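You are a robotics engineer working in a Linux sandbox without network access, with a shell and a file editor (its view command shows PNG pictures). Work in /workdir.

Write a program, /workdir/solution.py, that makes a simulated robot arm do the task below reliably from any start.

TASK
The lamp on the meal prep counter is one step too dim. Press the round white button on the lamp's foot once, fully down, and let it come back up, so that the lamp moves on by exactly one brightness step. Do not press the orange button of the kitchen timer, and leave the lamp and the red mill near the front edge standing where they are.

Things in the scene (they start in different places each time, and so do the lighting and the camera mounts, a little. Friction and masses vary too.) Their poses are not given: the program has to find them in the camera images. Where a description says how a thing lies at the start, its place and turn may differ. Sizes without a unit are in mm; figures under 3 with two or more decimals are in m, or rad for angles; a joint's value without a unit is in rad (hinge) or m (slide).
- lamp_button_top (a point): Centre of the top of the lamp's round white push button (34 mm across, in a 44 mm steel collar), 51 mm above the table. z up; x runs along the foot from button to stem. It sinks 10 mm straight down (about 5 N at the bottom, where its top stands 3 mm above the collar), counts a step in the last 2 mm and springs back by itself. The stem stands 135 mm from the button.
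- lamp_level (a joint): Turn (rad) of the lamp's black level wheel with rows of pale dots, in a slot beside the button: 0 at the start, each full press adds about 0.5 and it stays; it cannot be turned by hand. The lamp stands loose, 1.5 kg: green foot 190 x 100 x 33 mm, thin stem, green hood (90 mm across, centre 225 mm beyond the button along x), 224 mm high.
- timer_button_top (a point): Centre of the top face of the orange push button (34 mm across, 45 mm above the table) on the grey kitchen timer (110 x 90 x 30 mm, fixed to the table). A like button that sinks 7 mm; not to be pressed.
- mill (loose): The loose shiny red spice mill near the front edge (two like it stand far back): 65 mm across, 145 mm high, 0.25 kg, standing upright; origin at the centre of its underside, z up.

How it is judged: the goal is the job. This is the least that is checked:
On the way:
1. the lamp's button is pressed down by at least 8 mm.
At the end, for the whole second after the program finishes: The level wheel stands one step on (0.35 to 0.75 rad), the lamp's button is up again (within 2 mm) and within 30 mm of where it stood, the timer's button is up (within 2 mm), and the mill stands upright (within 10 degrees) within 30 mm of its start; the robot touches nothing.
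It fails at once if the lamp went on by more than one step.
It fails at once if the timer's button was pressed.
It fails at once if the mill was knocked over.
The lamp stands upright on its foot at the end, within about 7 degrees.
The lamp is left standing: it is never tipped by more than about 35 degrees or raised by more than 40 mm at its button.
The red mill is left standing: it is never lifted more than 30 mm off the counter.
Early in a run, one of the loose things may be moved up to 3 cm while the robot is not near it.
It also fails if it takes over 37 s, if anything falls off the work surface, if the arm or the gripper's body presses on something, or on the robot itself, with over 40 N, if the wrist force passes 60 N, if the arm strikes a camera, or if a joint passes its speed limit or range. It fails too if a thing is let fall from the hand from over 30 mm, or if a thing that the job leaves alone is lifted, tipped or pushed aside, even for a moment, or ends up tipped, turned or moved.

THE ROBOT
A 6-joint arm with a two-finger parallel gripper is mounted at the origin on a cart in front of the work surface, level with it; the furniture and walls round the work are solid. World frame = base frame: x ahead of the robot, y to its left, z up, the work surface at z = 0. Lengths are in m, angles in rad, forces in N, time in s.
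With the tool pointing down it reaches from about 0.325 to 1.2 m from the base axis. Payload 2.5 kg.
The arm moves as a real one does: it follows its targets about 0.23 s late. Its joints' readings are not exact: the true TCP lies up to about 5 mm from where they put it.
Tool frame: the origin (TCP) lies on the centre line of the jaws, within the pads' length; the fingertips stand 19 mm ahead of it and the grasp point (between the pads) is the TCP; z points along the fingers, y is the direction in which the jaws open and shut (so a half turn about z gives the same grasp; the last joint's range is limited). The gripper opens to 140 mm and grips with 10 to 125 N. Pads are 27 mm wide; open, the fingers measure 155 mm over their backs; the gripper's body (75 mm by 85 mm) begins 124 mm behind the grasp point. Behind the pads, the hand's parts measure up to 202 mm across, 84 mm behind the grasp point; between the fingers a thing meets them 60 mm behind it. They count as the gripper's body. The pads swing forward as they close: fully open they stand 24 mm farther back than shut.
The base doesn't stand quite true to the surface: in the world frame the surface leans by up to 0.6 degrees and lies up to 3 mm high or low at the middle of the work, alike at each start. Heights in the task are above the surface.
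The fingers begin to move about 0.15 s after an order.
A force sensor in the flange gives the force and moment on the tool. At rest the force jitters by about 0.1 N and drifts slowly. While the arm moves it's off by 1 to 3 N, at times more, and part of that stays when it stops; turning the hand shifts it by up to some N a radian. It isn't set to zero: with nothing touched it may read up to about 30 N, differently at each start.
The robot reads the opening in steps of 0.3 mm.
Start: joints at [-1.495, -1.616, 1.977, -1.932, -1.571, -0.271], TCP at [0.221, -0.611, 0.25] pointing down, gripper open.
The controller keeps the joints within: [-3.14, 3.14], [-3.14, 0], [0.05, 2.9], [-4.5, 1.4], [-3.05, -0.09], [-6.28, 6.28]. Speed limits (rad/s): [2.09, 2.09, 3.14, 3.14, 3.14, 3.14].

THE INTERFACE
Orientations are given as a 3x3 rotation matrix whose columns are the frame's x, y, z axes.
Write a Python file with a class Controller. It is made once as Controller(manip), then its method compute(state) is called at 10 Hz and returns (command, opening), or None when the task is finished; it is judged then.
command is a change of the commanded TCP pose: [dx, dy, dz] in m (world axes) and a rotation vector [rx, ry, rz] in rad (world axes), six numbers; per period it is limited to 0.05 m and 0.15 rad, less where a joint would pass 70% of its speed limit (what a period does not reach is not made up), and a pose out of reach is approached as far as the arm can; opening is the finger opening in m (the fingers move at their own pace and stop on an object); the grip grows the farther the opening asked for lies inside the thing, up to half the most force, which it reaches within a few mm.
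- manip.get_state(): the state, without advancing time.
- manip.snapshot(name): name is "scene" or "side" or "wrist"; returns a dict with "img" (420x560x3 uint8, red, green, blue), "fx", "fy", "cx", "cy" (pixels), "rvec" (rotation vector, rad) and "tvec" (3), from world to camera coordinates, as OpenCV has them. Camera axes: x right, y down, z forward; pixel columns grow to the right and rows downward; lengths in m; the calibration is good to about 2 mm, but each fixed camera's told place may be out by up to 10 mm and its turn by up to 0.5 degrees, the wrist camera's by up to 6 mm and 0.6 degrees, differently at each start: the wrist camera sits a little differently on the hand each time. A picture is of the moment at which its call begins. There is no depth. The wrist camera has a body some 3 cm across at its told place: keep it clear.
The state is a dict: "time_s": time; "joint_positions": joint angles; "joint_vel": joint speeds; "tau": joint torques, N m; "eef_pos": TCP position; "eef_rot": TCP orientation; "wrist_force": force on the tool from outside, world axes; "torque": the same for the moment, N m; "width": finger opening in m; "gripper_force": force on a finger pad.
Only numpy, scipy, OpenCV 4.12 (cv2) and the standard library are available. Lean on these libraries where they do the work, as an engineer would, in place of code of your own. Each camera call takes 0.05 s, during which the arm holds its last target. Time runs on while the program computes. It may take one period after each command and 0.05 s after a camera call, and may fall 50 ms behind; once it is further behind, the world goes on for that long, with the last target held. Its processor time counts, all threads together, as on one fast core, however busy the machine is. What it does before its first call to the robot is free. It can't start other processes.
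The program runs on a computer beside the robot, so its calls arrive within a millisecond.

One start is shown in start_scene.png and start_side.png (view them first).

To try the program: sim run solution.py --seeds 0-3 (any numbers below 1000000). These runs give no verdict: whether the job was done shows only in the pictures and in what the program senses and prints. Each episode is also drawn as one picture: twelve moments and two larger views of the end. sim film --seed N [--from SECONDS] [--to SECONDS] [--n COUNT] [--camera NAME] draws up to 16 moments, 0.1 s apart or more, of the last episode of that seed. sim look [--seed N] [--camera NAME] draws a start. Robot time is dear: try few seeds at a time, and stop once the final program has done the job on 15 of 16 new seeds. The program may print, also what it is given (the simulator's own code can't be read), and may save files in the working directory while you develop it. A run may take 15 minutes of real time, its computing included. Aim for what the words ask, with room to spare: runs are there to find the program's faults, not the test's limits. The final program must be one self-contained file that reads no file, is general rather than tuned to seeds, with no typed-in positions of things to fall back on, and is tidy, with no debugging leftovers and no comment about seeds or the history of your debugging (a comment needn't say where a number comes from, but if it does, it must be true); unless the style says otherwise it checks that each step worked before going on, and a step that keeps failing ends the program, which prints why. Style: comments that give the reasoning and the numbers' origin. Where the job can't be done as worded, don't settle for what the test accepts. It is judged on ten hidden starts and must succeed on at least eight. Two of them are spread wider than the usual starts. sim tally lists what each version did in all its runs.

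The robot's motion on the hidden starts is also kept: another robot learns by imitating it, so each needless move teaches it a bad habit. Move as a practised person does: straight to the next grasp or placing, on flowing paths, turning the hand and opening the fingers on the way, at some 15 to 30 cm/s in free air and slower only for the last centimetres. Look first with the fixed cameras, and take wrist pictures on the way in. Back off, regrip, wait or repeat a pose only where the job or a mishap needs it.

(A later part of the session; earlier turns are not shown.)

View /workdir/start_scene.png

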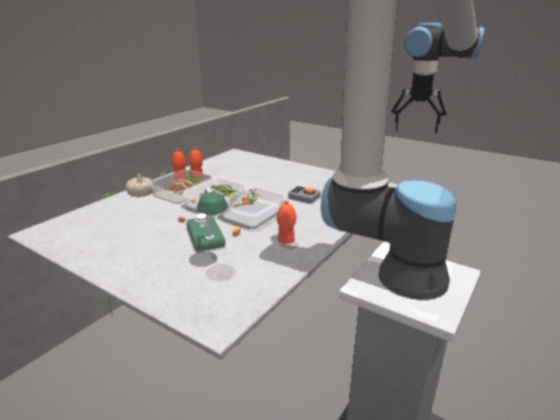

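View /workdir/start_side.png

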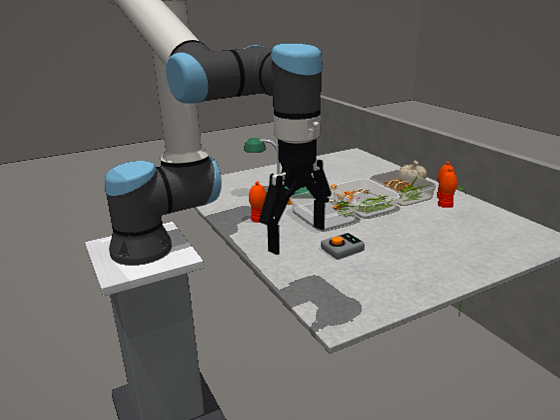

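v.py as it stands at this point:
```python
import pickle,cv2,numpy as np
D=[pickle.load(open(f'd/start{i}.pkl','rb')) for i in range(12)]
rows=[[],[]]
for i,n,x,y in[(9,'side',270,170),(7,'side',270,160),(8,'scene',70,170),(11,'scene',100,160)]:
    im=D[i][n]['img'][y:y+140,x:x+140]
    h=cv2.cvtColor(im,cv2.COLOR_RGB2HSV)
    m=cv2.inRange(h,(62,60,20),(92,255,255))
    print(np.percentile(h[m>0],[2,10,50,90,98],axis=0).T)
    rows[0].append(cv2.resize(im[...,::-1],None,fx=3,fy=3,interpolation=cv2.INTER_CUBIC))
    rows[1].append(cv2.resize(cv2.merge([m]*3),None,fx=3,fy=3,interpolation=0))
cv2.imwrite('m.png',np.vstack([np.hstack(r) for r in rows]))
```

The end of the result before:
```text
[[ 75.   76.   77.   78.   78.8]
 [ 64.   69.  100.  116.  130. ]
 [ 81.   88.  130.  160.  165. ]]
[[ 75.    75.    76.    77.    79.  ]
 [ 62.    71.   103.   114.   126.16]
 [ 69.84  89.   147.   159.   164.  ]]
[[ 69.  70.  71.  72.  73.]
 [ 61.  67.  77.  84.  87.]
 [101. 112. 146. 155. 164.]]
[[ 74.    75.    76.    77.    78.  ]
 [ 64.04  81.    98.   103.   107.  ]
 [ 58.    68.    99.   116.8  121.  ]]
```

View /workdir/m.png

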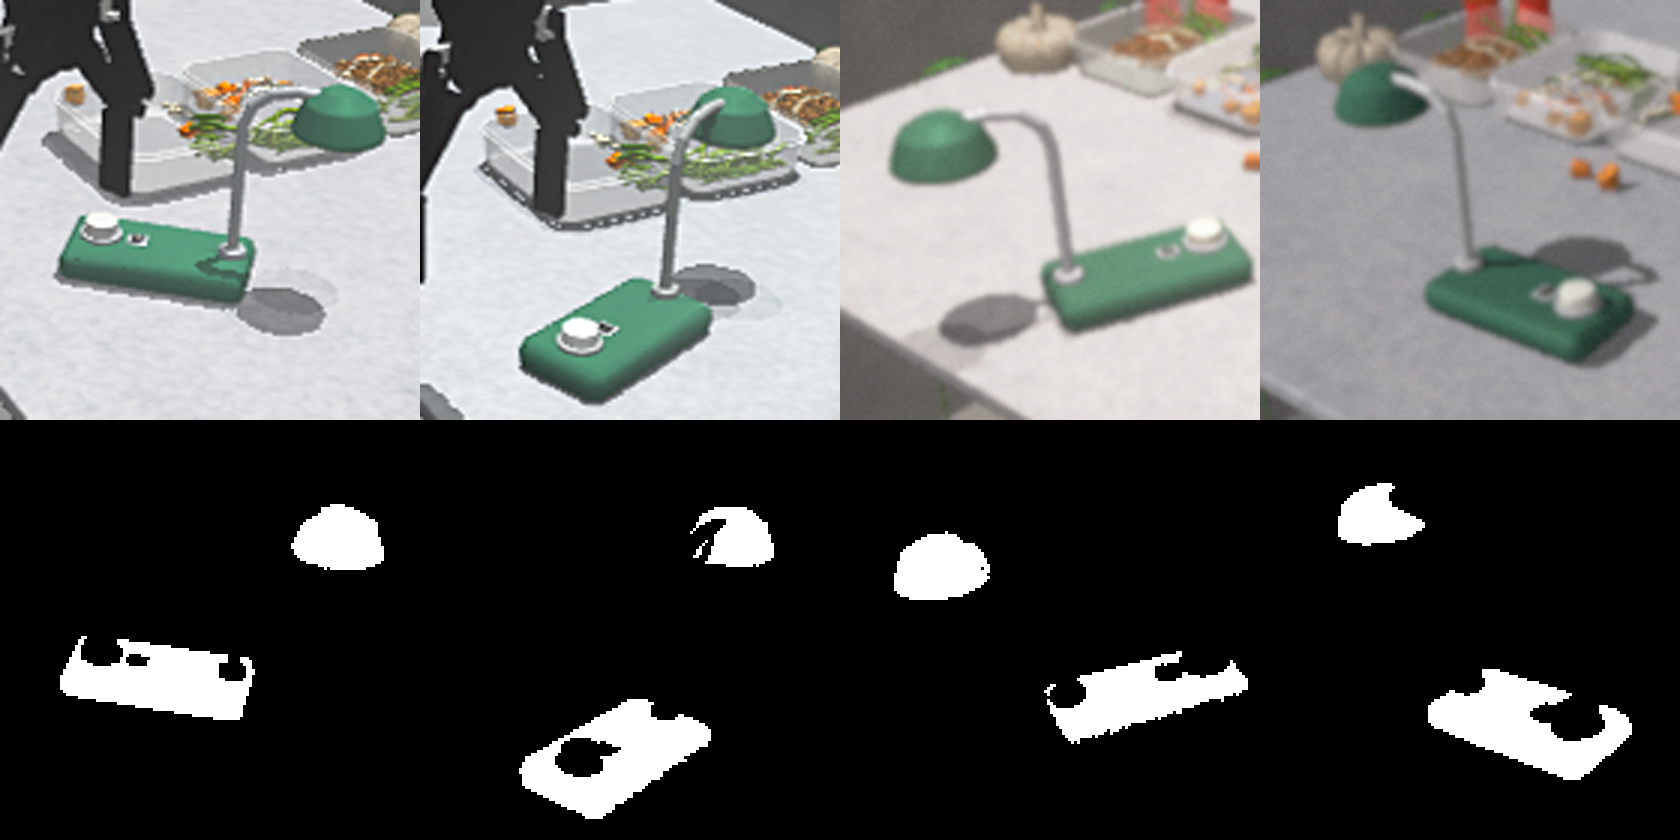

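```bash
cd /workdir; cat > p1.py <<'E'
import cv2
import numpy as np
from scipy.interpolate import BSpline
from scipy.ndimage import map_coordinates
from scipy.spatial.transform import Rotation

BUTTON_Z=0.051; BUTTON_R=0.017
FOOT_X=(-0.040,0.150); FOOT_HALF_WIDTH=0.05; FOOT_Z=0.033
STEM_X=0.135; HOOD_X=0.225; HOOD_R=0.045; HOOD_RIM_Z=0.172; LAMP_Z=0.224
MILL_R=0.0325; MILL_Z=0.145
REACH=(0.325,1.2)

class View:
    """One picture with its pinhole geometry."""

    def __init__(self, shot):
        self.img = shot["img"]
        self.hsv = cv2.cvtColor(self.img, cv2.COLOR_RGB2HSV)
        self.focal = np.array([shot["fx"], shot["fy"]])
        self.centre = np.array([shot["cx"], shot["cy"]])
        self.rot = Rotation.from_rotvec(np.ravel(shot["rvec"])).as_matrix()
        self.eye = -self.rot.T @ np.ravel(shot["tvec"])

    def project(self, points):
        cam = (points - self.eye) @ self.rot.T
        return cam[..., :2] / np.maximum(cam[..., 2:], 1e-3) * self.focal + self.centre

    def on_plane(self, pixels, z):
        """Where the pixels' rays meet the level plane at height z."""
        flat = (np.asarray(pixels, float) - self.centre) / self.focal
        rays = np.concatenate([flat, np.ones_like(flat[..., :1])], axis=-1) @ self.rot
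        return self.eye + rays * (z - self.eye[2]) / np.minimum(rays[..., 2:], -1e-6)

    def sample(self, image, points):
        """The values of a one-channel image at world points; 0 outside the picture."""
        px = self.project(points)
        return map_coordinates(image, [px[..., 1], px[..., 0]], order=1, output=float)

    def green(self):
        mask = cv2.inRange(self.hsv, (62, 45, 25), (92, 255, 255))
        return cv2.morphologyEx(mask, cv2.MORPH_OPEN, np.ones((3, 3), np.uint8))

    def red(self):
        return (cv2.inRange(self.hsv, (0, 110, 50), (9, 255, 255))
                | cv2.inRange(self.hsv, (174, 110, 50), (180, 255, 255)))


def ring(x, radius, z, count=8):
    a = np.linspace(0, 2 * np.pi, count, endpoint=False)
    return np.c_[x + radius * np.cos(a), radius * np.sin(a), np.full(count, z)]


def grid(*axes):
    return np.stack(np.meshgrid(*axes, indexing="ij"), axis=-1).reshape(-1, len(axes))


def place(points, poses):
    """Points of the lamp's frame in the world, for one pose (x, y, yaw) or for many."""
    x, y, yaw = (np.asarray(poses)[..., i, None] for i in range(3))
    c, s = np.cos(yaw), np.sin(yaw)
    px, py, pz = points.T
    return np.stack([x + c * px - s * py, y + s * px + c * py, pz + 0 * x], axis=-1)


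def find_lamp(views):
    foot = grid(np.linspace(FOOT_X[0] + 0.01, FOOT_X[1] - 0.01, 5),
                [0.01 - FOOT_HALF_WIDTH, FOOT_HALF_WIDTH - 0.01], [0.008, FOOT_Z - 0.005])
    hood = np.vstack([ring(HOOD_X, HOOD_R - 0.008, HOOD_RIM_Z + 0.004, 6),
                      ring(HOOD_X, 0.015, LAMP_Z - 0.015, 3)])
    masks = [view.green() for view in views]

    def best(poses, blur):
        scores=[]
        for view, mask in zip(views, masks):
            soft = cv2.GaussianBlur(mask.astype(np.float32) / 255, (0, 0), blur)
            scores.append(0.6*view.sample(soft, place(foot, poses)).mean(axis=1)
                     + 0.4*view.sample(soft, place(hood, poses)).mean(axis=1))
        scores=np.array(scores)
        i = np.argmax((scores**2).sum(axis=0))
        return poses[i], scores[:,i]

    spots = np.vstack([view.on_plane(np.argwhere(mask)[:, ::-1], FOOT_Z / 2)[:, :2]
                       for view, mask in zip(views, masks)])
    spots = np.unique(np.round(spots[np.linalg.norm(spots, axis=1) < REACH[1]] / 0.025), axis=0) * 0.025
    yaws = np.radians(np.arange(0, 360, 12))
    poses = np.vstack([np.c_[spots - np.mean(FOOT_X) * np.array([np.cos(a), np.sin(a)]), np.full(len(spots), a)] for a in yaws])
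    pose, score = best(poses, 2.5)
    steps = grid(*[np.arange(-3, 4)] * 3)
    for size in ([0.008, 0.008, 0.06], [0.003, 0.003, 0.02]):
        pose, score = best(pose + steps * size, 1.5)
    return pose, score

def find_mills(views):
    out=[]
    for view in views:
        n,lab,stats,cen=cv2.connectedComponentsWithStats(view.red())
        for (x,y,w,h,area),c in zip(stats[1:],cen[1:]):
            p=view.on_plane(c,MILL_Z/2)
            scale=np.linalg.norm(p-view.eye)/view.focal[0]
            if h*scale>0.75*MILL_Z: out.append(p[:2])
    return out
E
cat > v.py <<'E'
import pickle,time
from p1 import *
np.set_printoptions(precision=3,suppress=True)
T=[]
for i in range(12):
    d=pickle.load(open(f'd/start{i}.pkl','rb'))
    t=time.process_time();V=[View(d[n]) for n in('scene','side')]
    p,s=find_lamp(V);print(i,p,s,round(time.process_time()-t,3),[m for m in find_mills(V)])
    for v in V:
        im=cv2.resize(v.img[...,::-1],None,fx=2,fy=2)
        P=np.vstack([grid(FOOT_X,[-.05,.05],[0,.033]),ring(HOOD_X,.045,HOOD_RIM_Z),[[0,0,.051],[HOOD_X,0,.224],[STEM_X,0,.033]]])
        px=v.project(place(P,p))*2+.5
        for q in px: cv2.circle(im,tuple(np.round(q).astype(int)),2,(0,0,255),-1)
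        T.append(cv2.getRectSubPix(im,(260,260),tuple(px.mean(0))))
cv2.imwrite('m.png',np.vstack([np.hstack(T[r*6:r*6+6]) for r in range(4)]))
E
python3 v.py
```

View /workdir/m.png

```text
0 [0.687 0.161 2.972] [0.699 0.341] 0.04 [array([ 1.05 , -0.241]), array([ 1.092, -0.178]), array([0.422, 0.032]), array([ 1.009, -0.275]), array([0.443, 0.052])]
1 [ 0.536 -0.306  5.027] [0.654 0.786] 0.03 [array([ 1.053, -0.218]), array([ 1.101, -0.162]), array([0.39, 0.06]), array([ 1.046, -0.26 ]), array([ 0.386, -0.019])]
2 [0.624 0.134 2.204] [0.869 0.22 ] 0.029 [array([ 1.041, -0.207]), array([ 1.082, -0.145]), array([0.369, 0.021]), array([ 1.034, -0.252]), array([ 0.37 , -0.035])]
3 [ 0.398 -0.155  5.236] [0.408 0.675] 0.033 [array([ 1.133, -0.188]), array([ 1.084, -0.246]), array([ 0.411, -0.014]), array([ 1.046, -0.256]), array([ 0.402, -0.034])]
4 [0.458 0.274 5.974] [0.662 0.2  ] 0.024 [array([ 1.073, -0.239]), array([ 1.119, -0.18 ]), array([0.417, 0.065]), array([ 1.037, -0.252]), array([0.402, 0.019])]
5 [ 0.543 -0.441  2.114] [0.567 0.544] 0.031 [array([ 1.085, -0.242]), array([ 1.13 , -0.182]), array([0.452, 0.009]), array([ 1.07 , -0.219])]
6 [0.461 0.353 5.884] [0.747 0.393] 0.028 [array([ 1.092, -0.244]), array([ 1.141, -0.186]), array([0.372, 0.   ]), array([ 1.089, -0.214]), array([ 0.368, -0.023])]
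7 [ 0.411 -0.436  0.379] [0.364 0.767] 0.029 [array([ 1.089, -0.169]), array([ 1.043, -0.227]), array([ 0.358, -0.033]), array([ 1.051, -0.228]), array([ 0.331, -0.128])]
8 [0.59  0.26  1.067] [0.723 0.295] 0.025 [array([ 1.104, -0.271]), array([ 1.149, -0.209]), array([ 0.396, -0.042]), array([ 1.039, -0.271]), array([ 0.38 , -0.049])]
9 [ 0.439 -0.288  5.615] [0.522 0.8  ] 0.032 [array([ 1.057, -0.23 ]), array([ 1.105, -0.173]), array([0.411, 0.04 ]), array([ 1.036, -0.237])]
10 [0.564 0.392 4.897] [0.621 0.322] 0.026 [array([ 1.118, -0.188]), array([ 1.068, -0.243]), array([0.448, 0.004]), array([ 1.046, -0.231])]
11 [0.476 0.311 0.069] [0.737 0.273] 0.027 [array([ 1.064, -0.235]), array([ 1.104, -0.171]), array([0.394, 0.022]), array([ 1.066, -0.221]), array([0.407, 0.028])]
```

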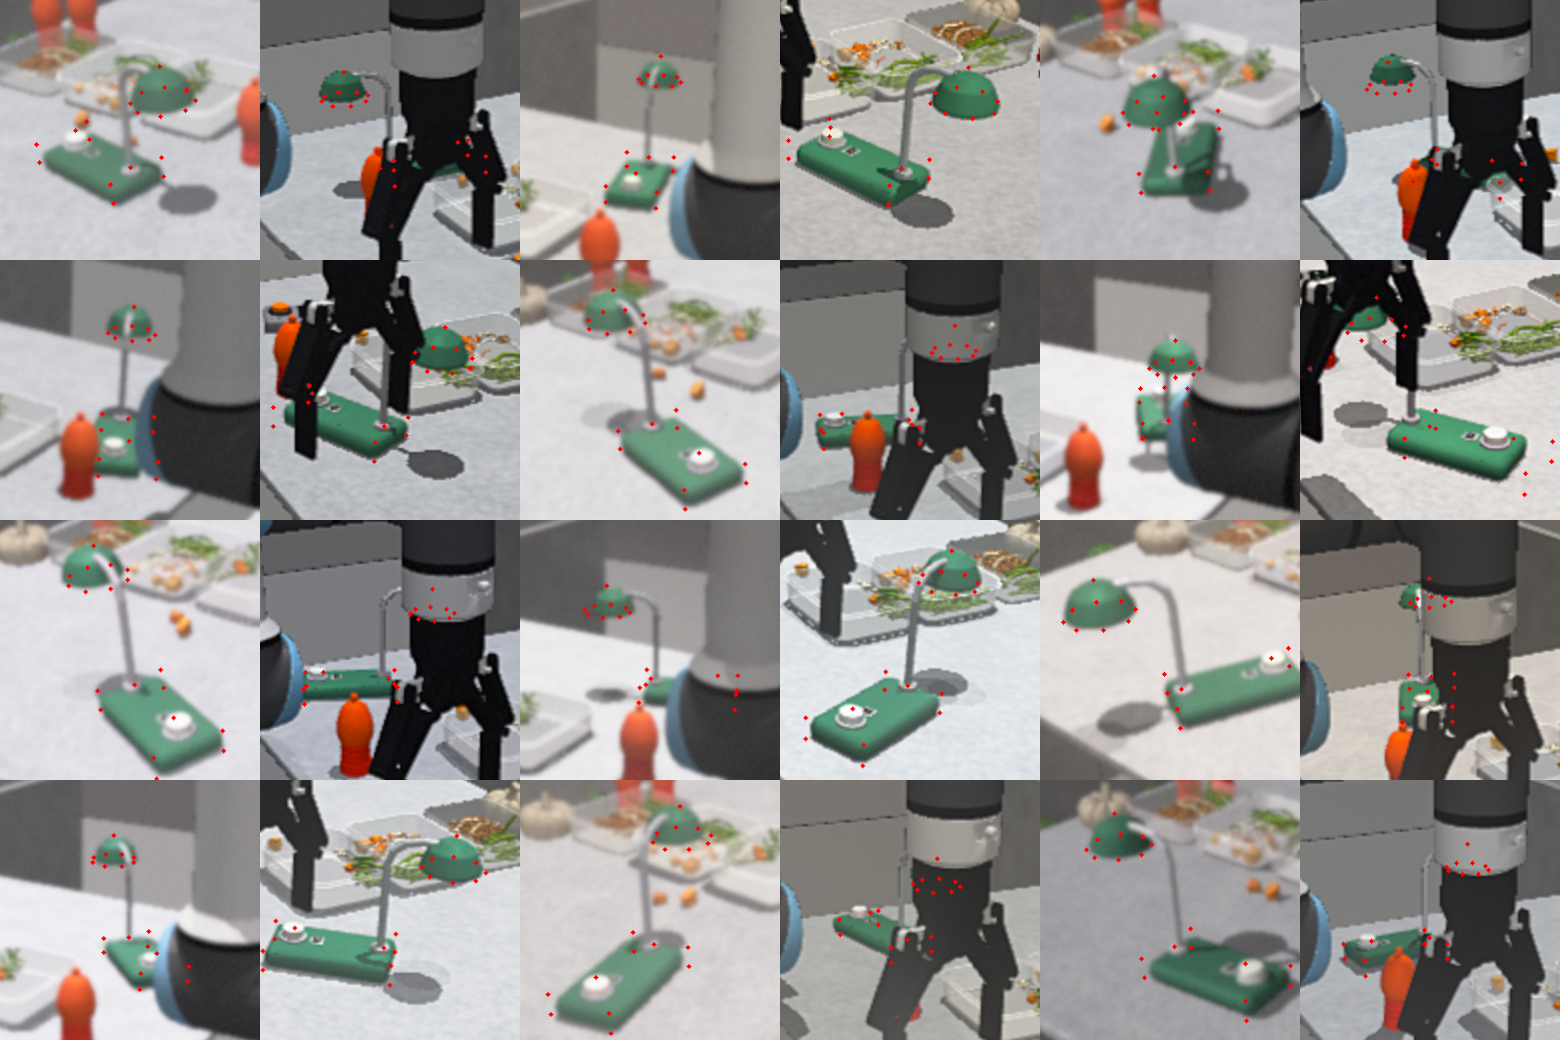

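```bash
cd /workdir; python3 - <<'E'
s=open('p1.py').read()
a=s.index('def find_lamp');b=s.index('def find_mills')
new='''# Points on the green surfaces; the foot's corners are drawn in because they are rounded.
FOOT_POINTS = grid(np.linspace(FOOT_X[0] + 0.004, FOOT_X[1] - 0.004, 5),
                   [0.004 - FOOT_HALF_WIDTH, 0, FOOT_HALF_WIDTH - 0.004], [0.004, FOOT_Z - 0.003])
HOOD_POINTS = np.vstack([ring(HOOD_X, HOOD_R, HOOD_RIM_Z), ring(HOOD_X, 0.030, 0.205),
                         [[HOOD_X, 0, LAMP_Z - 0.004]]])


def outside(pixels, corners):
    """How far each pixel lies outside the convex hull of the corners (0 inside)."""
    sides = ConvexHull(corners).equations
    return np.maximum((pixels @ sides[:, :2].T + sides[:, 2]).max(axis=1), 0)


def guess_lamp(views, masks):
    """The best pose of a 25 mm, 15 degree grid search in each quarter of the headings."""
    spots = np.vstack([view.on_plane(np.argwhere(mask)[:, ::-1], FOOT_Z / 2)[:, :2]
                       for view, mask in zip(views, masks)])
    spots = spots[np.linalg.norm(spots, axis=1) < REACH[1]]
    if len(spots) == 0:
        return []
    spots = np.unique(np.round(spots / 0.025), axis=0) * 0.025
    blurred = [cv2.GaussianBlur(mask, (0, 0), 2.5) for mask in masks]
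    guesses = []
    for yaws in np.radians(np.arange(0, 360, 15)).reshape(4, -1):
        poses = np.vstack([np.c_[spots - np.mean(FOOT_X) * np.array([np.cos(a), np.sin(a)]),
                                 np.full(len(spots), a)] for a in yaws])
        score = sum(view.sample(image, place(part, poses)).mean(axis=1)
                    for view, image in zip(views, blurred) for part in (FOOT_POINTS, HOOD_POINTS))
        guesses.append(poses[np.argmax(score)])
    return guesses


def find_lamp(views):
    masks = [view.green() for view in views]
    outlines, gaps = [], []
    for view, mask in zip(views, masks):
        outlines.append(np.argwhere(mask > cv2.erode(mask, None))[::4, ::-1])
        may_hide = (view.hsv[..., 2] < 55) | (view.red() > 0)
        gaps.append(cv2.distanceTransform(np.uint8((mask == 0) & ~may_hide), cv2.DIST_L2, 3))
    model = np.vstack([FOOT_POINTS, HOOD_POINTS])

    def misfit(params):
        world = place(model, params[:3])
        terms = [0.5 * params[3:]]
        for view, outline, gap, shift in zip(views, outlines, gaps, params[3:].reshape(-1, 2)):
            px = view.project(world) + shift
            foot, hood = np.split(px, [len(FOOT_POINTS)])
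            terms.append(np.minimum(outside(outline, foot), outside(outline, hood)))
            terms.append(1.5 * np.tanh(map_coordinates(gap, px.T[::-1], order=1, mode="nearest", output=float) / 3))
        return np.concatenate(terms)

    fits = [least_squares(misfit, np.r_[guess, np.zeros(2 * len(views))], loss="soft_l1",
                          x_scale=np.r_[0.003, 0.003, 0.02, np.ones(2 * len(views))], ftol=0.01, max_nfev=15)
            for guess in guess_lamp(views, masks)]
    fit = min(fits, key=lambda f: f.cost)
    return fit.x[:3], (np.array([f.cost for f in fits]),np.mean(abs(fit.fun)).round(2),fit.x[3:])

'''
s=s[:a]+new+s[b:]
s=s.replace('from scipy.spatial.t','from scipy.optimize import least_squares\nfrom scipy.spatial import ConvexHull\nfrom scipy.spatial.t')
open('p1.py','w').write(s)
E
sed -i 's/,\[m for m in find_mills(V)\]//' v.py; python3 v.py
```

View /workdir/m.png

```text
0 [0.682 0.168 2.974] (array([501.968,  18.216,  18.218, 642.185]), np.float64(0.22), array([ 0.534, -0.909,  0.643, -1.118])) 0.119
1 [ 0.534 -0.314  4.978] (array([2066.324, 1480.377,  829.644,  829.6  ]), np.float64(3.49), array([-5.279,  2.461,  1.1  ,  0.296])) 0.089
2 [0.621 0.142 2.201] (array([ 19.493,  19.031,  19.026, 397.208]), np.float64(0.25), array([ 1.349, -0.018,  3.001, -3.925])) 0.089
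3 [ 0.406 -0.137  5.171] (array([1404.437, 1375.551,  218.945,  227.244]), np.float64(1.09), array([-3.839, -2.319,  2.367,  1.704])) 0.095
4 [ 0.458  0.277 -0.306] (array([  24.775,  293.103, 1126.459,   24.823]), np.float64(0.28), array([-0.979, -0.989, -1.593,  1.809])) 0.115
5 [ 0.528 -0.406  2.109] (array([ 18.071,  17.102, 831.471, 957.388]), np.float64(0.21), array([-0.435, -3.968,  0.01 ,  0.43 ])) 0.09
6 [ 0.449  0.36  -0.364] (array([ 236.909,  256.236, 1798.509,  237.075]), np.float64(1.16), array([-1.945, -3.5  ,  2.712, -0.768])) 0.089
7 [ 0.405 -0.451  0.382] (array([18.683, 18.68 , 21.18 , 18.681]), np.float64(0.23), array([-1.004,  0.285, -0.02 , -3.335])) 0.108
8 [0.582 0.264 1.065] (array([  19.732,   19.915, 1239.075, 1208.876]), np.float64(0.24), array([-1.107, -1.574, -2.185, -0.001])) 0.075
9 [ 0.425 -0.295  5.742] (array([ 695.927, 2024.033,  791.555,  695.376]), np.float64(3.29), array([-2.491,  1.568,  1.583,  0.902])) 0.08
10 [0.555 0.395 4.978] (array([923.264,  18.279,  18.364,  18.252]), np.float64(0.22), array([-0.201, -1.594, -1.654, -1.421])) 0.111
11 [0.469 0.316 6.354] (array([  24.122,   24.883, 1254.455,   24.079]), np.float64(0.26), array([ 0.15 , -1.354, -0.752, -0.99 ])) 0.095
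```

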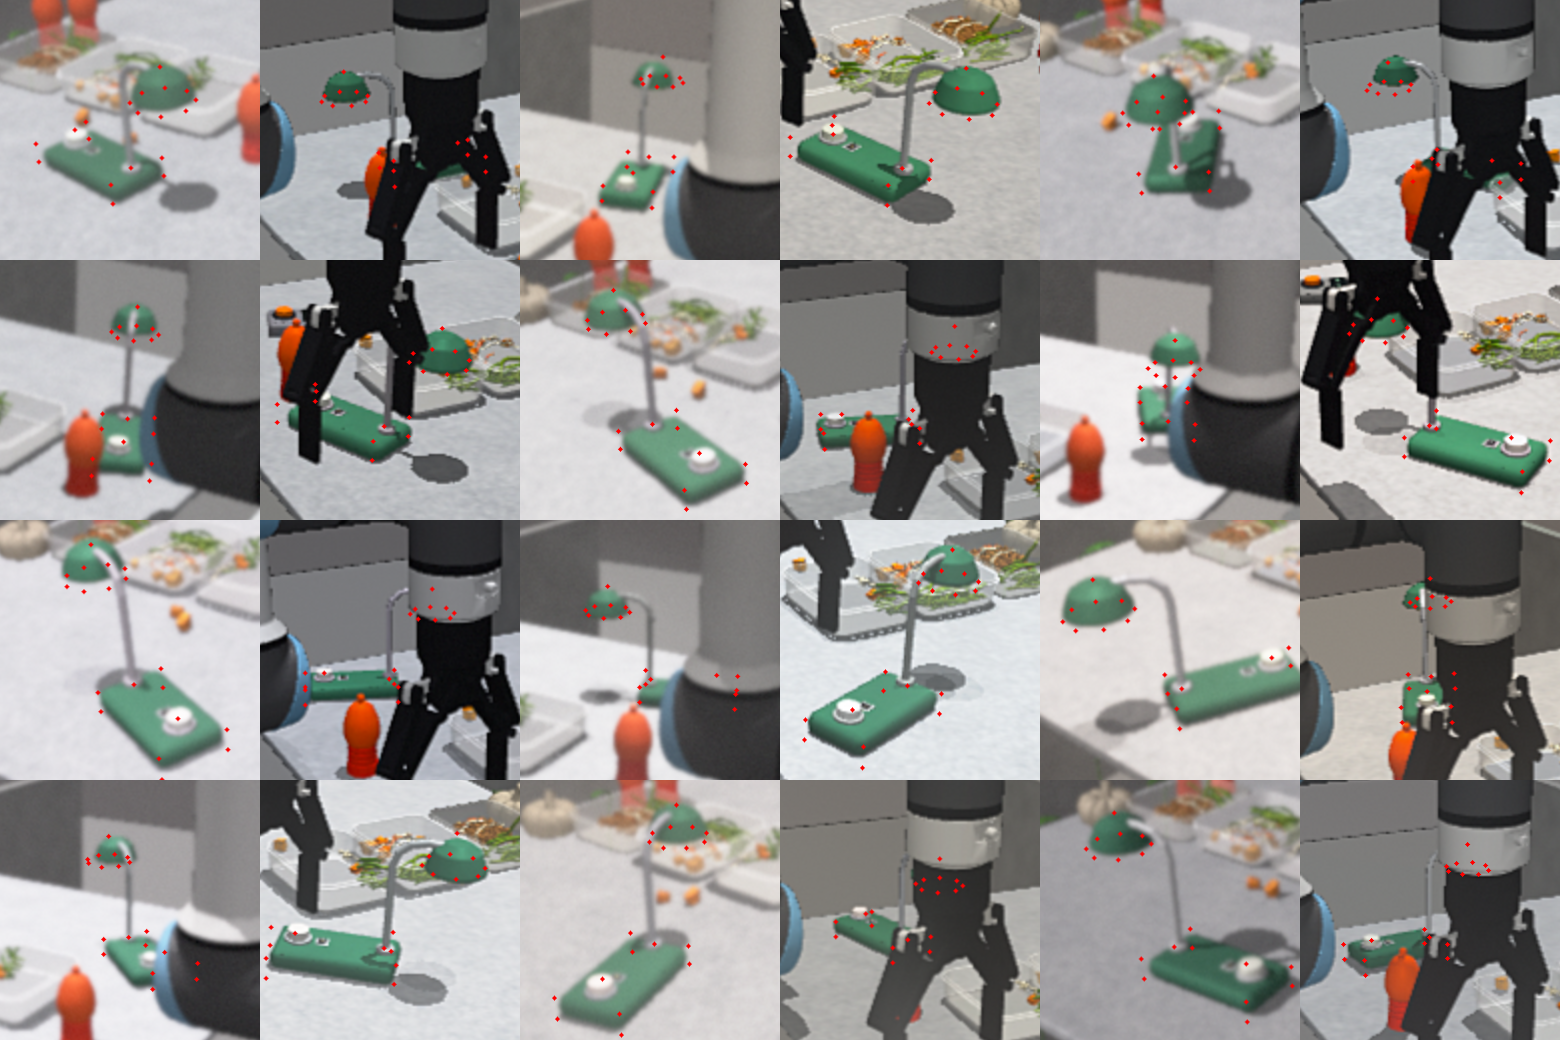

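```bash
cd /workdir; python3 - <<'E'
import pickle
from p1 import *
for i in range(12):
    d=pickle.load(open(f'd/start{i}.pkl','rb'))
    for n in('scene','side'):
        v=View(d[n]);k,lab,st,c=cv2.connectedComponentsWithStats(v.green())
        print(i,n,[(int(st[j,4]),np.median(v.hsv[lab==j],axis=0).astype(int).tolist()) for j in range(1,k)])
E
sed -i 's/(92, 255, 255)/(86, 255, 255)/; s/soft_l1/cauchy/; s/HOOD_RIM_Z=0.172/HOOD_RIM_Z=0.175/' p1.py; python3 v.py
cat p1.py > explore.py; cat >> explore.py <<'E'

import pickle,time
TIP=0.019
def find_button(view, near):
    half=0.11
    a=np.arange(-half,half,0.001)
    pts=grid(near[0]+a,near[1]+a,[0.038]).reshape(len(a),len(a),3)
    green=view.green()>0
    pale=~green&(view.hsv[...,2]>50)
    top=view.sample(pale.astype(np.float32)-green,pts).astype(np.float32)
    r=np.hypot(*np.mgrid[-34:35,-34:35])
    disc,rim=r<=21,(r>23)&(r<=34)
    sc=cv2.filter2D(top,-1,np.float32(disc/disc.sum()-rim/rim.sum())/2,borderType=cv2.BORDER_CONSTANT)
    i=np.unravel_index(sc.argmax(),sc.shape)
    return pts[i][:2],sc[i]
class Controller:
    def __init__(s,m): s.m=m; s.g=s.run(); s.log=[]; s.pics=[]
    def compute(s,st):
        s.st=st
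        r=next(s.g,None)
        s.log.append((st,s.cmd.copy()))
        if r is None: pickle.dump((s.log,s.pics),open('/workdir/d/e_%.2f_%.2f.pkl'%tuple(s.lamp[:2]),'wb'))
        return r
    def go(s,p,dy=0):
        d=p-s.cmd; s.cmd=p.copy(); return np.r_[d,0,0,dy],0.0
    def snap(s):
        st=s.m.get_state();sh=s.m.snapshot('wrist');s.pics.append((st,sh));return View(sh)
    def run(s):
        s.cmd=np.array(s.st['eef_pos'])
        s.lamp,_=find_lamp([View(s.m.snapshot(n)) for n in('scene','side')])
        b=s.lamp[:2].copy();p0=s.cmd.copy()
        mid=(p0[:2]+b)/2; mid*=max(1,.47/np.linalg.norm(mid))
        C=np.array([p0,np.r_[p0[:2]*.8+mid*.2,.31],np.r_[mid,.31],np.r_[b,.31],np.r_[b,.2],np.r_[b,.09]])
        P=BSpline([0,0,0,0,1,2,3,3,3,3],C,3)(np.linspace(0,3,200))
        S=np.r_[0,np.cumsum(np.linalg.norm(np.diff(P,axis=0),axis=1))]
        turn=np.arctan2(b[1],b[0])-np.arctan2(p0[1],p0[0])
        x=v=0;yaw=0;sh=np.zeros(2);est=b.copy();k=0
        while x<S[-1]:
            v=min(v+.06,.28,np.sqrt(2*.4*(S[-1]-x))+.005);x=min(x+v*.1,S[-1]);k+=1
            if S[-1]-x<.45 and k%2==0:
                e,sc=find_button(s.snap(),b);print(round(s.st['time_s'],2),s.st['eef_pos'].round(3),e.round(4),round(sc,2))
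                if sc>.85: est=e
            sh+=.5*(est-b-sh)
            y=turn*min(1,x/(S[-1]-.15))
            yield s.go(np.array([np.interp(x,S,P[:,i]) for i in range(3)])+np.r_[sh,0],y-yaw);yaw=y
        for _ in range(5): yield s.go(s.cmd)
        f0=s.st['wrist_force'][2]
        while s.st['wrist_force'][2]-f0<8 and s.cmd[2]>.045: yield s.go(s.cmd-[0,0,.0008])
        for _ in range(5): yield s.go(s.cmd)
        for _ in range(12): yield s.go(s.cmd+[0,0,.013])
        for _ in range(4): yield s.go(s.cmd)
        s.snap()
E
sim run explore.py --seeds 4-5; ls d pics
```

```text
0 scene [(506, [73, 69, 119]), (854, [74, 72, 134])]
0 side [(271, [75, 131, 81]), (9, [75, 132, 77]), (61, [75, 127, 62])]
1 scene [(105, [71, 88, 107]), (33, [70, 78, 111]), (445, [71, 91, 143]), (17, [71, 56, 91]), (15, [68, 55, 88])]
1 side [(625, [73, 125, 115]), (1207, [72, 125, 130])]
2 scene [(1434, [74, 97, 114])]
2 side [(233, [75, 131, 80]), (16, [76, 136, 58]), (9, [75, 105, 103]), (9, [76, 130, 72])]
3 scene [(203, [75, 88, 108]), (422, [75, 93, 136]), (9, [76, 55, 87])]
3 side [(430, [76, 126, 95]), (823, [75, 127, 126]), (46, [76, 130, 88])]
4 scene [(301, [72, 73, 124]), (1124, [72, 77, 155])]
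4 side [(78, [74, 117, 127]), (163, [73, 109, 106])]
5 scene [(290, [73, 96, 118]), (244, [74, 95, 156])]
5 side [(182, [73, 127, 108]), (1291, [74, 129, 150])]
6 scene [(368, [76, 95, 131]), (1351, [76, 89, 155])]
6 side [(498, [78, 136, 117]), (9, [78, 84, 103])]
7 scene [(209, [74, 75, 111]), (113, [75, 74, 141])]
7 side [(391, [76, 84, 116]), (1294, [77, 104, 149])]
8 scene [(602, [72, 78, 123]), (1096, [71, 76, 148])]
8 side [(82, [72, 114, 104]), (220, [71, 105, 134])]
9 scene [(133, [77, 93, 118]), (361, [77, 95, 158]), (38, [77, 57, 83])]
9 side [(525, [77, 93, 112]), (1098, [77, 104, 141]), (9, [77, 107, 130])]
10 scene [(275, [70, 60, 125]), (1152, [73, 69, 146])]
10 side [(371, [73, 95, 121])]
11 scene [(416, [76, 97, 101]), (1270, [76, 97, 99])]
11 side [(372, [76, 94, 99])]
0 [0.682 0.166 2.973] (array([ 80.464,  13.828,  13.804, 171.574]), np.float64(0.21), array([ 0.455, -0.633,  0.475, -1.14 ])) 0.116
1 [ 0.529 -0.32   5.024] (array([207.097, 207.866,  50.184,  48.364]), np.float64(3.45), array([-3.799,  2.403,  0.13 , -0.306])) 0.106
2 [0.618 0.142 2.2  ] (array([ 19.223,  14.464,  19.213, 100.107]), np.float64(0.24), array([ 0.636, -0.211,  3.84 , -4.044])) 0.155
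3 [ 0.395 -0.145  5.236] (array([249.355, 197.266,  32.165,  25.254]), np.float64(1.11), array([-0.337, -2.37 ,  2.672,  0.915])) 0.094
4 [0.457 0.279 5.967] (array([ 19.841, 127.904, 117.094,  19.832]), np.float64(0.28), array([-0.88 , -1.292, -1.485,  1.863])) 0.096
5 [ 0.529 -0.405  2.111] (array([ 13.233,  13.229, 167.076, 138.669]), np.float64(0.2), array([-0.298, -4.055,  0.09 ,  0.643])) 0.109
6 [ 0.453  0.366 -0.367] (array([ 27.623, 159.259, 155.178,  27.77 ]), np.float64(1.15), array([ 0.375, -4.039,  1.652, -0.289])) 0.102
7 [ 0.405 -0.452  0.382] (array([ 14.662,  14.66 , 210.622,  15.415]), np.float64(0.22), array([-1.32 ,  0.414, -0.04 , -3.325])) 0.114
8 [0.583 0.267 1.104] (array([ 15.918,  15.441, 161.363, 161.331]), np.float64(0.23), array([-0.391, -2.984, -0.568,  0.532])) 0.089
9 [ 0.441 -0.285  5.603] (array([ 49.566, 194.293,  49.291,  49.721]), np.float64(3.45), array([-0.386,  0.278, -0.43 ,  0.118])) 0.096
10 [0.549 0.395 5.008] (array([111.381, 119.227,  14.852,  14.764]), np.float64(0.22), array([-0.05 , -1.683, -0.801, -1.669])) 0.092
11 [0.473 0.312 6.355] (array([ 19.063, 145.653, 127.456,  18.249]), np.float64(0.25), array([ 0.367, -0.674,  0.189, -1.582])) 0.099
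seed 4: ran (13.0 s)
  peaks (forces smoothed over 0.04 s; joint_speed as a share of its limit): {'wrist_N': 35.29, 'joint_speed': 0.32}
  printed:
    2.6 [ 0.421 -0.071  0.309] [0.4474 0.2775] 0.81
    2.85 [ 0.43  -0.011  0.308] [0.4484 0.2775] 0.83
    3.1 [0.438 0.045 0.305] [0.4484 0.2775] 0.87
    3.35 [0.443 0.101 0.301] [0.4494 0.2775] 0.88
    3.6 [0.443 0.155 0.292] [0.4494 0.2785] 0.89
    3.85 [0.446 0.208 0.276] [0.4494 0.2795] 0.89
    4.1 [0.449 0.251 0.242] [0.4504 0.2795] 0.89
    4.35 [0.45  0.272 0.192] [0.4514 0.2805] 0.86
    4.6 [0.451 0.279 0.142] [0.4514 0.2805] 0.75
seed 5: ran (11.45 s)
  peaks (forces smoothed over 0.04 s; joint_speed as a share of its limit): {'wrist_N': 31.32, 'joint_speed': 0.18}
  printed:
    0.6 [ 0.243 -0.597  0.276] [ 0.5305 -0.4281] 0.85
    0.85 [ 0.281 -0.572  0.299] [ 0.5315 -0.4271] 0.88
    1.1 [ 0.327 -0.546  0.308] [ 0.5325 -0.4271] 0.9
    1.35 [ 0.374 -0.526  0.31 ] [ 0.5325 -0.4271] 0.91
    1.6 [ 0.422 -0.5    0.309] [ 0.5335 -0.4261] 0.92
    1.85 [ 0.469 -0.47   0.301] [ 0.5345 -0.4251] 0.92
    2.1 [ 0.508 -0.444  0.275] [ 0.5355 -0.4251] 0.91
    2.35 [ 0.528 -0.431  0.227] [ 0.5365 -0.4251] 0.92
    2.6 [ 0.534 -0.427  0.173] [ 0.5365 -0.4251] 0.82
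    2.85 [ 0.536 -0.426  0.127] [ 0.5375 -0.4251] 0.73
seed 4 drawn, picture: /workdir/pics/film_14_4.png
seed 5 drawn, picture: /workdir/pics/film_14_5.png
2 run
d:
e_0.46_0.28.pkl
e_0.53_-0.41.pkl
start0.pkl
start1.pkl
start10.pkl
start11.pkl
start2.pkl
start3.pkl
start4.pkl
start5.pkl
start6.pkl
start7.pkl
start8.pkl
start9.pkl

pics:
film_14_4.png
film_14_5.png
look_1.png
look_2.png
look_3.png
look_4.png
```

```bash
cd /workdir; cat > w.py <<'E'
import pickle,glob
from p1 import *
np.set_printoptions(precision=2,suppress=True)
rows=[]
for f in sorted(glob.glob('d/e_*')):
    log,pics=pickle.load(open(f,'rb'))
    for st,c in log:
        if c[2]<.11: print(round(st['time_s'],2),round(c[2]*1e3,1),st['eef_pos']*1e3,st['wrist_force'],round(st['width'],4),round(st['gripper_force'],1))
    r=[]
    for st,sh in [pics[-6],pics[-4],pics[-1]]:
        v=View(sh);im=v.img[...,::-1].copy()
        for x in(-.0135,.0135):
            q=v.project(st['eef_pos']+st['eef_rot']@[x,0,.019]);cv2.circle(im,tuple(np.round(q).astype(int)),1,(0,0,255),-1)
        print(q)
        r.append(im)
    rows.append(np.hstack(r))
cv2.imwrite('m.png',np.vstack(rows))
E
python3 w.py
```

View /workdir/m.png

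View /workdir/pics/film_14_4.png

```text
4.5 104.3 [450.59 276.93 160.19] [-5.42 -0.81 -3.57] 0.0 0.0
4.6 93.1 [451.03 278.55 142.12] [-6.01 -0.92 -3.75] 0.0 0.0
4.75 90.0 [451.16 279.71 118.02] [-5.43 -1.78 -2.39] 0.0 0.0
4.85 90.0 [451.39 280.11 106.54] [-5.45 -0.93 -2.33] 0.0 0.0
4.95 90.0 [451.25 280.26  98.11] [-6.55 -0.81 -3.49] 0.0 0.0
5.05 90.0 [451.23 280.35  93.58] [-5.62 -0.66 -3.78] 0.0 0.0
5.15 90.0 [451.28 280.4   91.5 ] [-6.23 -0.05 -3.45] 0.0 0.0
5.25 90.0 [451.32 280.44  90.62] [-5.75 -0.95 -3.05] 0.0 0.0
5.35 89.2 [451.34 280.45  90.26] [-5.68 -1.37 -2.7 ] 0.0 0.0
5.45 88.4 [451.36 280.46  90.09] [-5.93 -0.77 -3.1 ] 0.0 0.0
5.55 87.6 [451.37 280.46  89.75] [-5.85 -1.12 -2.51] 0.0 0.0
5.65 86.8 [451.37 280.46  89.18] [-5.53 -0.96 -3.23] 0.0 0.0
5.75 86.0 [451.37 280.46  88.48] [-5.88 -0.81 -3.  ] 0.0 0.0
5.85 85.2 [451.36 280.46  87.72] [-6.07 -0.89 -2.77] 0.0 0.0
5.95 84.4 [451.36 280.46  86.94] [-6.41 -1.19 -2.9 ] 0.0 0.0
6.05 83.6 [451.36 280.46  86.15] [-5.51 -0.74 -3.23] 0.0 0.0
6.15 82.8 [451.36 280.46  85.35] [-5.51 -1.09 -3.73] 0.0 0.0
6.25 82.0 [451.36 280.46  84.55] [-5.74 -1.43 -2.64] 0.0 0.0
6.35 81.2 [451.36 280.46  83.75] [-6.19 -2.25 -2.5 ] 0.0 0.0
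6.45 80.4 [451.36 280.46  82.95] [-5.75 -1.67 -2.66] 0.0 0.0
6.55 79.6 [451.36 280.46  82.15] [-5.85 -1.86 -2.44] 0.0 0.0
6.65 78.8 [451.36 280.46  81.35] [-5.8  -1.94 -2.08] 0.0 0.0
6.75 78.0 [451.36 280.46  80.55] [-5.35 -1.74 -2.56] 0.0 0.0
6.85 77.2 [451.36 280.46  79.75] [-5.36 -1.38 -2.51] 0.0 0.0
6.95 76.4 [451.36 280.46  78.95] [-5.12 -1.58 -2.3 ] 0.0 0.0
7.05 75.6 [451.36 280.46  78.15] [-5.62 -1.41 -2.3 ] 0.0 0.0
7.15 74.8 [451.36 280.46  77.35] [-5.25 -1.94 -2.35] 0.0 0.0
7.25 74.0 [451.36 280.46  76.55] [-5.17 -1.31 -2.57] 0.0 0.0
7.35 73.2 [451.36 280.46  75.75] [-5.04 -1.08 -2.59] 0.0 0.0
7.45 72.4 [451.36 280.46  74.95] [-5.69 -1.3  -2.91] 0.0 0.0
7.55 71.6 [451.36 280.46  74.15] [-5.61 -1.07 -2.87] 0.0 0.0
7.65 70.8 [451.36 280.46  73.35] [-5.75 -0.94 -3.36] 0.0 0.0
7.75 70.0 [451.36 280.46  72.55] [-5.44 -0.97 -3.72] 0.0 0.0
7.85 69.2 [451.36 280.46  71.75] [-4.95 -0.91 -3.41] 0.0 0.0
7.95 68.4 [451.36 280.46  70.95] [-5.25  0.06 -3.49] 0.0 0.0
8.05 67.6 [451.36 280.46  70.15] [-4.92 -0.5  -3.48] 0.0 0.0
8.15 66.8 [451.36 280.46  69.35] [-5.53 -0.76 -3.23] 0.0 0.0
8.25 66.0 [451.37 280.47  68.56] [-5.37 -0.36 -1.85] 0.0 0.5
8.35 65.2 [451.37 280.47  67.78] [-6.3  -0.46 -1.92] 0.0 0.6
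8.45 64.4 [451.37 280.47  66.98] [-6.46 -0.47 -1.77] 0.0 0.7
8.55 63.6 [451.37 280.47  66.18] [-6.31 -0.89 -1.64] 0.0 0.9
8.65 62.8 [451.37 280.47  65.39] [-6.31 -1.59 -1.18] 0.0 1.0
8.75 62.0 [451.37 280.47  64.59] [-6.83 -1.53 -1.3 ] 0.0 1.1
8.85 61.2 [451.36 280.47  63.8 ] [-7.6  -1.98 -0.28] 0.0 1.4
8.95 60.4 [451.36 280.48  63.01] [-7.42 -2.18  0.75] 0.0 1.5
9.05 59.6 [451.36 280.47  62.21] [-8.3  -1.86  0.73] 0.0 1.7
9.15 58.8 [451.35 280.47  61.41] [-7.67 -1.36  1.24] 0.0 1.8
9.25 58.0 [451.35 280.47  60.61] [-7.94 -1.71  1.53] 0.0 1.9
9.35 57.2 [451.35 280.48  59.82] [-8.87 -1.95  1.86] 0.0 2.0
9.45 56.4 [451.35 280.48  59.02] [-8.37 -2.11  2.22] 0.0 2.1
9.55 56.4 [451.36 280.48  58.24] [-10.59  -2.68   8.89] 0.0 5.5
9.65 56.4 [451.7 280.6  57.9] [-14.99  -3.32  21.79] 0.0 11.9
9.75 56.4 [452.05 280.73  57.76] [-16.68  -3.06  26.87] 0.0 14.7
9.85 56.4 [452.22 280.79  57.7 ] [-17.33  -3.62  28.77] 0.0 15.8
9.95 56.4 [452.3  280.82  57.67] [-17.5   -3.69  29.56] 0.0 16.3
10.05 69.4 [452.33 280.83  57.66] [-18.14  -3.22  30.47] 0.0 16.5
10.15 82.4 [452.24 280.81  57.96] [-12.99  -1.47  17.83] 0.0 10.5
10.25 95.4 [451.9  280.65  61.81] [-3.19  0.72 -1.74] 0.0 1.3
10.35 108.4 [451.66 280.53  70.28] [-5.86 -0.9  -5.  ] -0.0 0.0
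[293.12 222.75]
[293.12 222.75]
[293.12 222.75]
2.6 108.0 [ 534.42 -426.83  173.08] [  2.13 -11.79  -0.79] 0.0 0.0
2.75 95.5 [ 535.66 -425.81  142.83] [  0.74 -11.25  -2.55] 0.0 0.0
2.85 90.0 [ 536.17 -425.64  126.89] [  1.16 -11.2   -2.  ] 0.0 0.0
3.0 90.0 [ 536.34 -425.28  106.89] [  1.76 -12.71  -2.59] 0.0 0.0
3.1 90.0 [ 536.37 -425.14   98.59] [  0.63 -10.87  -2.2 ] 0.0 0.0
3.2 90.0 [ 536.37 -425.05   93.79] [  1.28 -12.48  -1.74] 0.0 0.0
3.3 90.0 [ 536.41 -425.06   91.6 ] [  0.6  -11.9   -1.05] 0.0 0.0
3.4 90.0 [ 536.44 -425.08   90.66] [  0.69 -12.05  -1.95] 0.0 0.0
3.5 89.2 [ 536.46 -425.1    90.27] [  1.06 -12.13  -2.59] 0.0 0.0
3.6 88.4 [ 536.47 -425.11   90.09] [  0.45 -11.8   -2.4 ] 0.0 0.0
3.7 87.6 [ 536.48 -425.12   89.76] [  0.94 -11.68  -2.17] 0.0 0.0
3.8 86.8 [ 536.48 -425.12   89.18] [  0.85 -12.39  -2.09] 0.0 0.0
3.9 86.0 [ 536.48 -425.11   88.48] [  0.44 -11.96  -2.37] 0.0 0.0
4.0 85.2 [ 536.48 -425.11   87.72] [  0.93 -12.01  -1.91] 0.0 0.0
4.1 84.4 [ 536.48 -425.11   86.94] [  0.87 -11.95  -1.07] 0.0 0.0
4.2 83.6 [ 536.48 -425.11   86.14] [  0.61 -12.22  -1.59] 0.0 0.0
4.3 82.8 [ 536.48 -425.11   85.35] [  0.33 -12.07  -1.4 ] 0.0 0.0
4.4 82.0 [ 536.48 -425.11   84.55] [  1.56 -11.97  -0.92] 0.0 0.0
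4.5 81.2 [ 536.48 -425.11   83.75] [  1.33 -11.36  -1.2 ] 0.0 0.0
4.6 80.4 [ 536.48 -425.11   82.95] [  1.21 -12.08  -0.96] 0.0 0.0
4.7 79.6 [ 536.48 -425.11   82.15] [  1.33 -12.17  -0.84] 0.0 0.0
4.8 78.8 [ 536.48 -425.11   81.35] [  1.51 -11.88  -1.96] 0.0 0.0
4.9 78.0 [ 536.48 -425.11   80.55] [  1.33 -11.55  -1.69] 0.0 0.0
5.0 77.2 [ 536.48 -425.11   79.75] [  0.88 -11.45  -1.24] 0.0 0.0
5.1 76.4 [ 536.48 -425.11   78.95] [  1.46 -10.53  -1.59] 0.0 0.0
5.2 75.6 [ 536.48 -425.11   78.15] [  0.85 -11.06  -1.04] 0.0 0.0
5.3 74.8 [ 536.48 -425.11   77.35] [  1.73 -11.38  -1.79] 0.0 0.0
5.4 74.0 [ 536.48 -425.11   76.55] [  1.46 -11.48  -2.33] 0.0 0.0
5.5 73.2 [ 536.48 -425.11   75.75] [  1.9  -11.94  -1.96] 0.0 0.0
5.6 72.4 [ 536.48 -425.11   74.95] [  2.15 -12.42  -2.3 ] 0.0 0.0
5.7 71.6 [ 536.48 -425.11   74.15] [  2.08 -12.57  -2.31] 0.0 0.0
5.8 70.8 [ 536.48 -425.11   73.35] [  1.59 -12.53  -1.7 ] 0.0 0.0
5.9 70.0 [ 536.48 -425.11   72.55] [  1.58 -12.15  -1.66] 0.0 0.0
6.0 69.2 [ 536.48 -425.11   71.75] [  1.5  -11.75  -1.33] 0.0 0.0
6.1 68.4 [ 536.48 -425.11   70.95] [  1.28 -11.39  -1.57] 0.0 0.0
6.2 67.6 [ 536.48 -425.11   70.15] [  0.88 -11.87  -1.82] 0.0 0.0
6.3 66.8 [ 536.48 -425.11   69.35] [  1.08 -11.84  -1.86] 0.0 0.0
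6.4 66.0 [ 536.48 -425.11   68.55] [  1.21 -11.24  -1.96] 0.0 0.0
6.5 65.2 [ 536.48 -425.11   67.75] [  1.97 -10.94  -1.67] 0.0 0.0
6.6 64.4 [ 536.48 -425.11   66.95] [  1.46 -11.29  -2.02] 0.0 0.0
6.7 63.6 [ 536.49 -425.12   66.17] [  1.45 -11.21  -0.29] 0.0 0.5
6.8 62.8 [ 536.48 -425.12   65.39] [  0.92 -11.6   -0.36] 0.0 0.6
6.9 62.0 [ 536.48 -425.12   64.6 ] [  0.52 -11.07  -0.49] 0.0 0.8
7.0 61.2 [ 536.48 -425.12   63.8 ] [  0.67 -10.57  -0.37] 0.0 0.9
7.1 60.4 [ 536.48 -425.12   63.01] [  0.52 -10.94  -0.03] 0.0 1.0
7.2 59.6 [ 536.48 -425.12   62.21] [ -0.25 -10.75   0.54] 0.0 1.1
7.3 58.8 [ 536.48 -425.12   61.43] [ -0.44 -11.04   0.81] 0.0 1.5
7.4 58.0 [ 536.48 -425.12   60.64] [ -0.31 -11.04   1.34] 0.0 1.6
7.5 57.2 [ 536.47 -425.12   59.84] [ -0.04 -10.35   1.48] 0.0 1.7
7.6 56.4 [ 536.47 -425.12   59.05] [ -0.56 -10.17   1.03] 0.0 1.8
7.7 55.6 [ 536.47 -425.12   58.26] [ -0.76 -10.49   1.61] 0.0 1.9
7.8 54.8 [ 536.47 -425.12   57.46] [-1.41 -9.7   2.39] 0.0 2.0
7.9 54.0 [ 536.47 -425.11   56.67] [-1.1  -9.5   2.35] 0.0 2.2
8.0 54.0 [ 536.49 -425.16   55.96] [-3.57 -6.6  10.71] 0.0 6.5
8.1 54.0 [ 536.7  -425.4    55.69] [-4.9  -3.78 20.25] 0.0 11.0
8.2 54.0 [ 536.92 -425.63   55.57] [-6.09 -2.86 24.72] 0.0 13.2
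8.3 54.0 [ 537.02 -425.74   55.52] [-6.01 -2.63 26.68] 0.0 14.1
8.4 54.0 [ 537.07 -425.8    55.5 ] [-5.87 -2.4  27.03] 0.0 14.4
8.5 67.0 [ 537.09 -425.82   55.49] [-5.89 -2.26 27.48] 0.0 14.6
8.6 80.0 [ 537.03 -425.74   55.77] [-2.89 -5.24 17.06] 0.0 9.5
8.7 93.0 [ 536.87 -425.53   59.49] [  4.42 -13.62  -0.24] 0.0 1.2
8.8 106.0 [ 536.64 -425.32   67.91] [  1.58 -11.14  -2.53] -0.0 0.0
[293.12 222.75]
[293.12 222.75]
[293.12 222.75]
```

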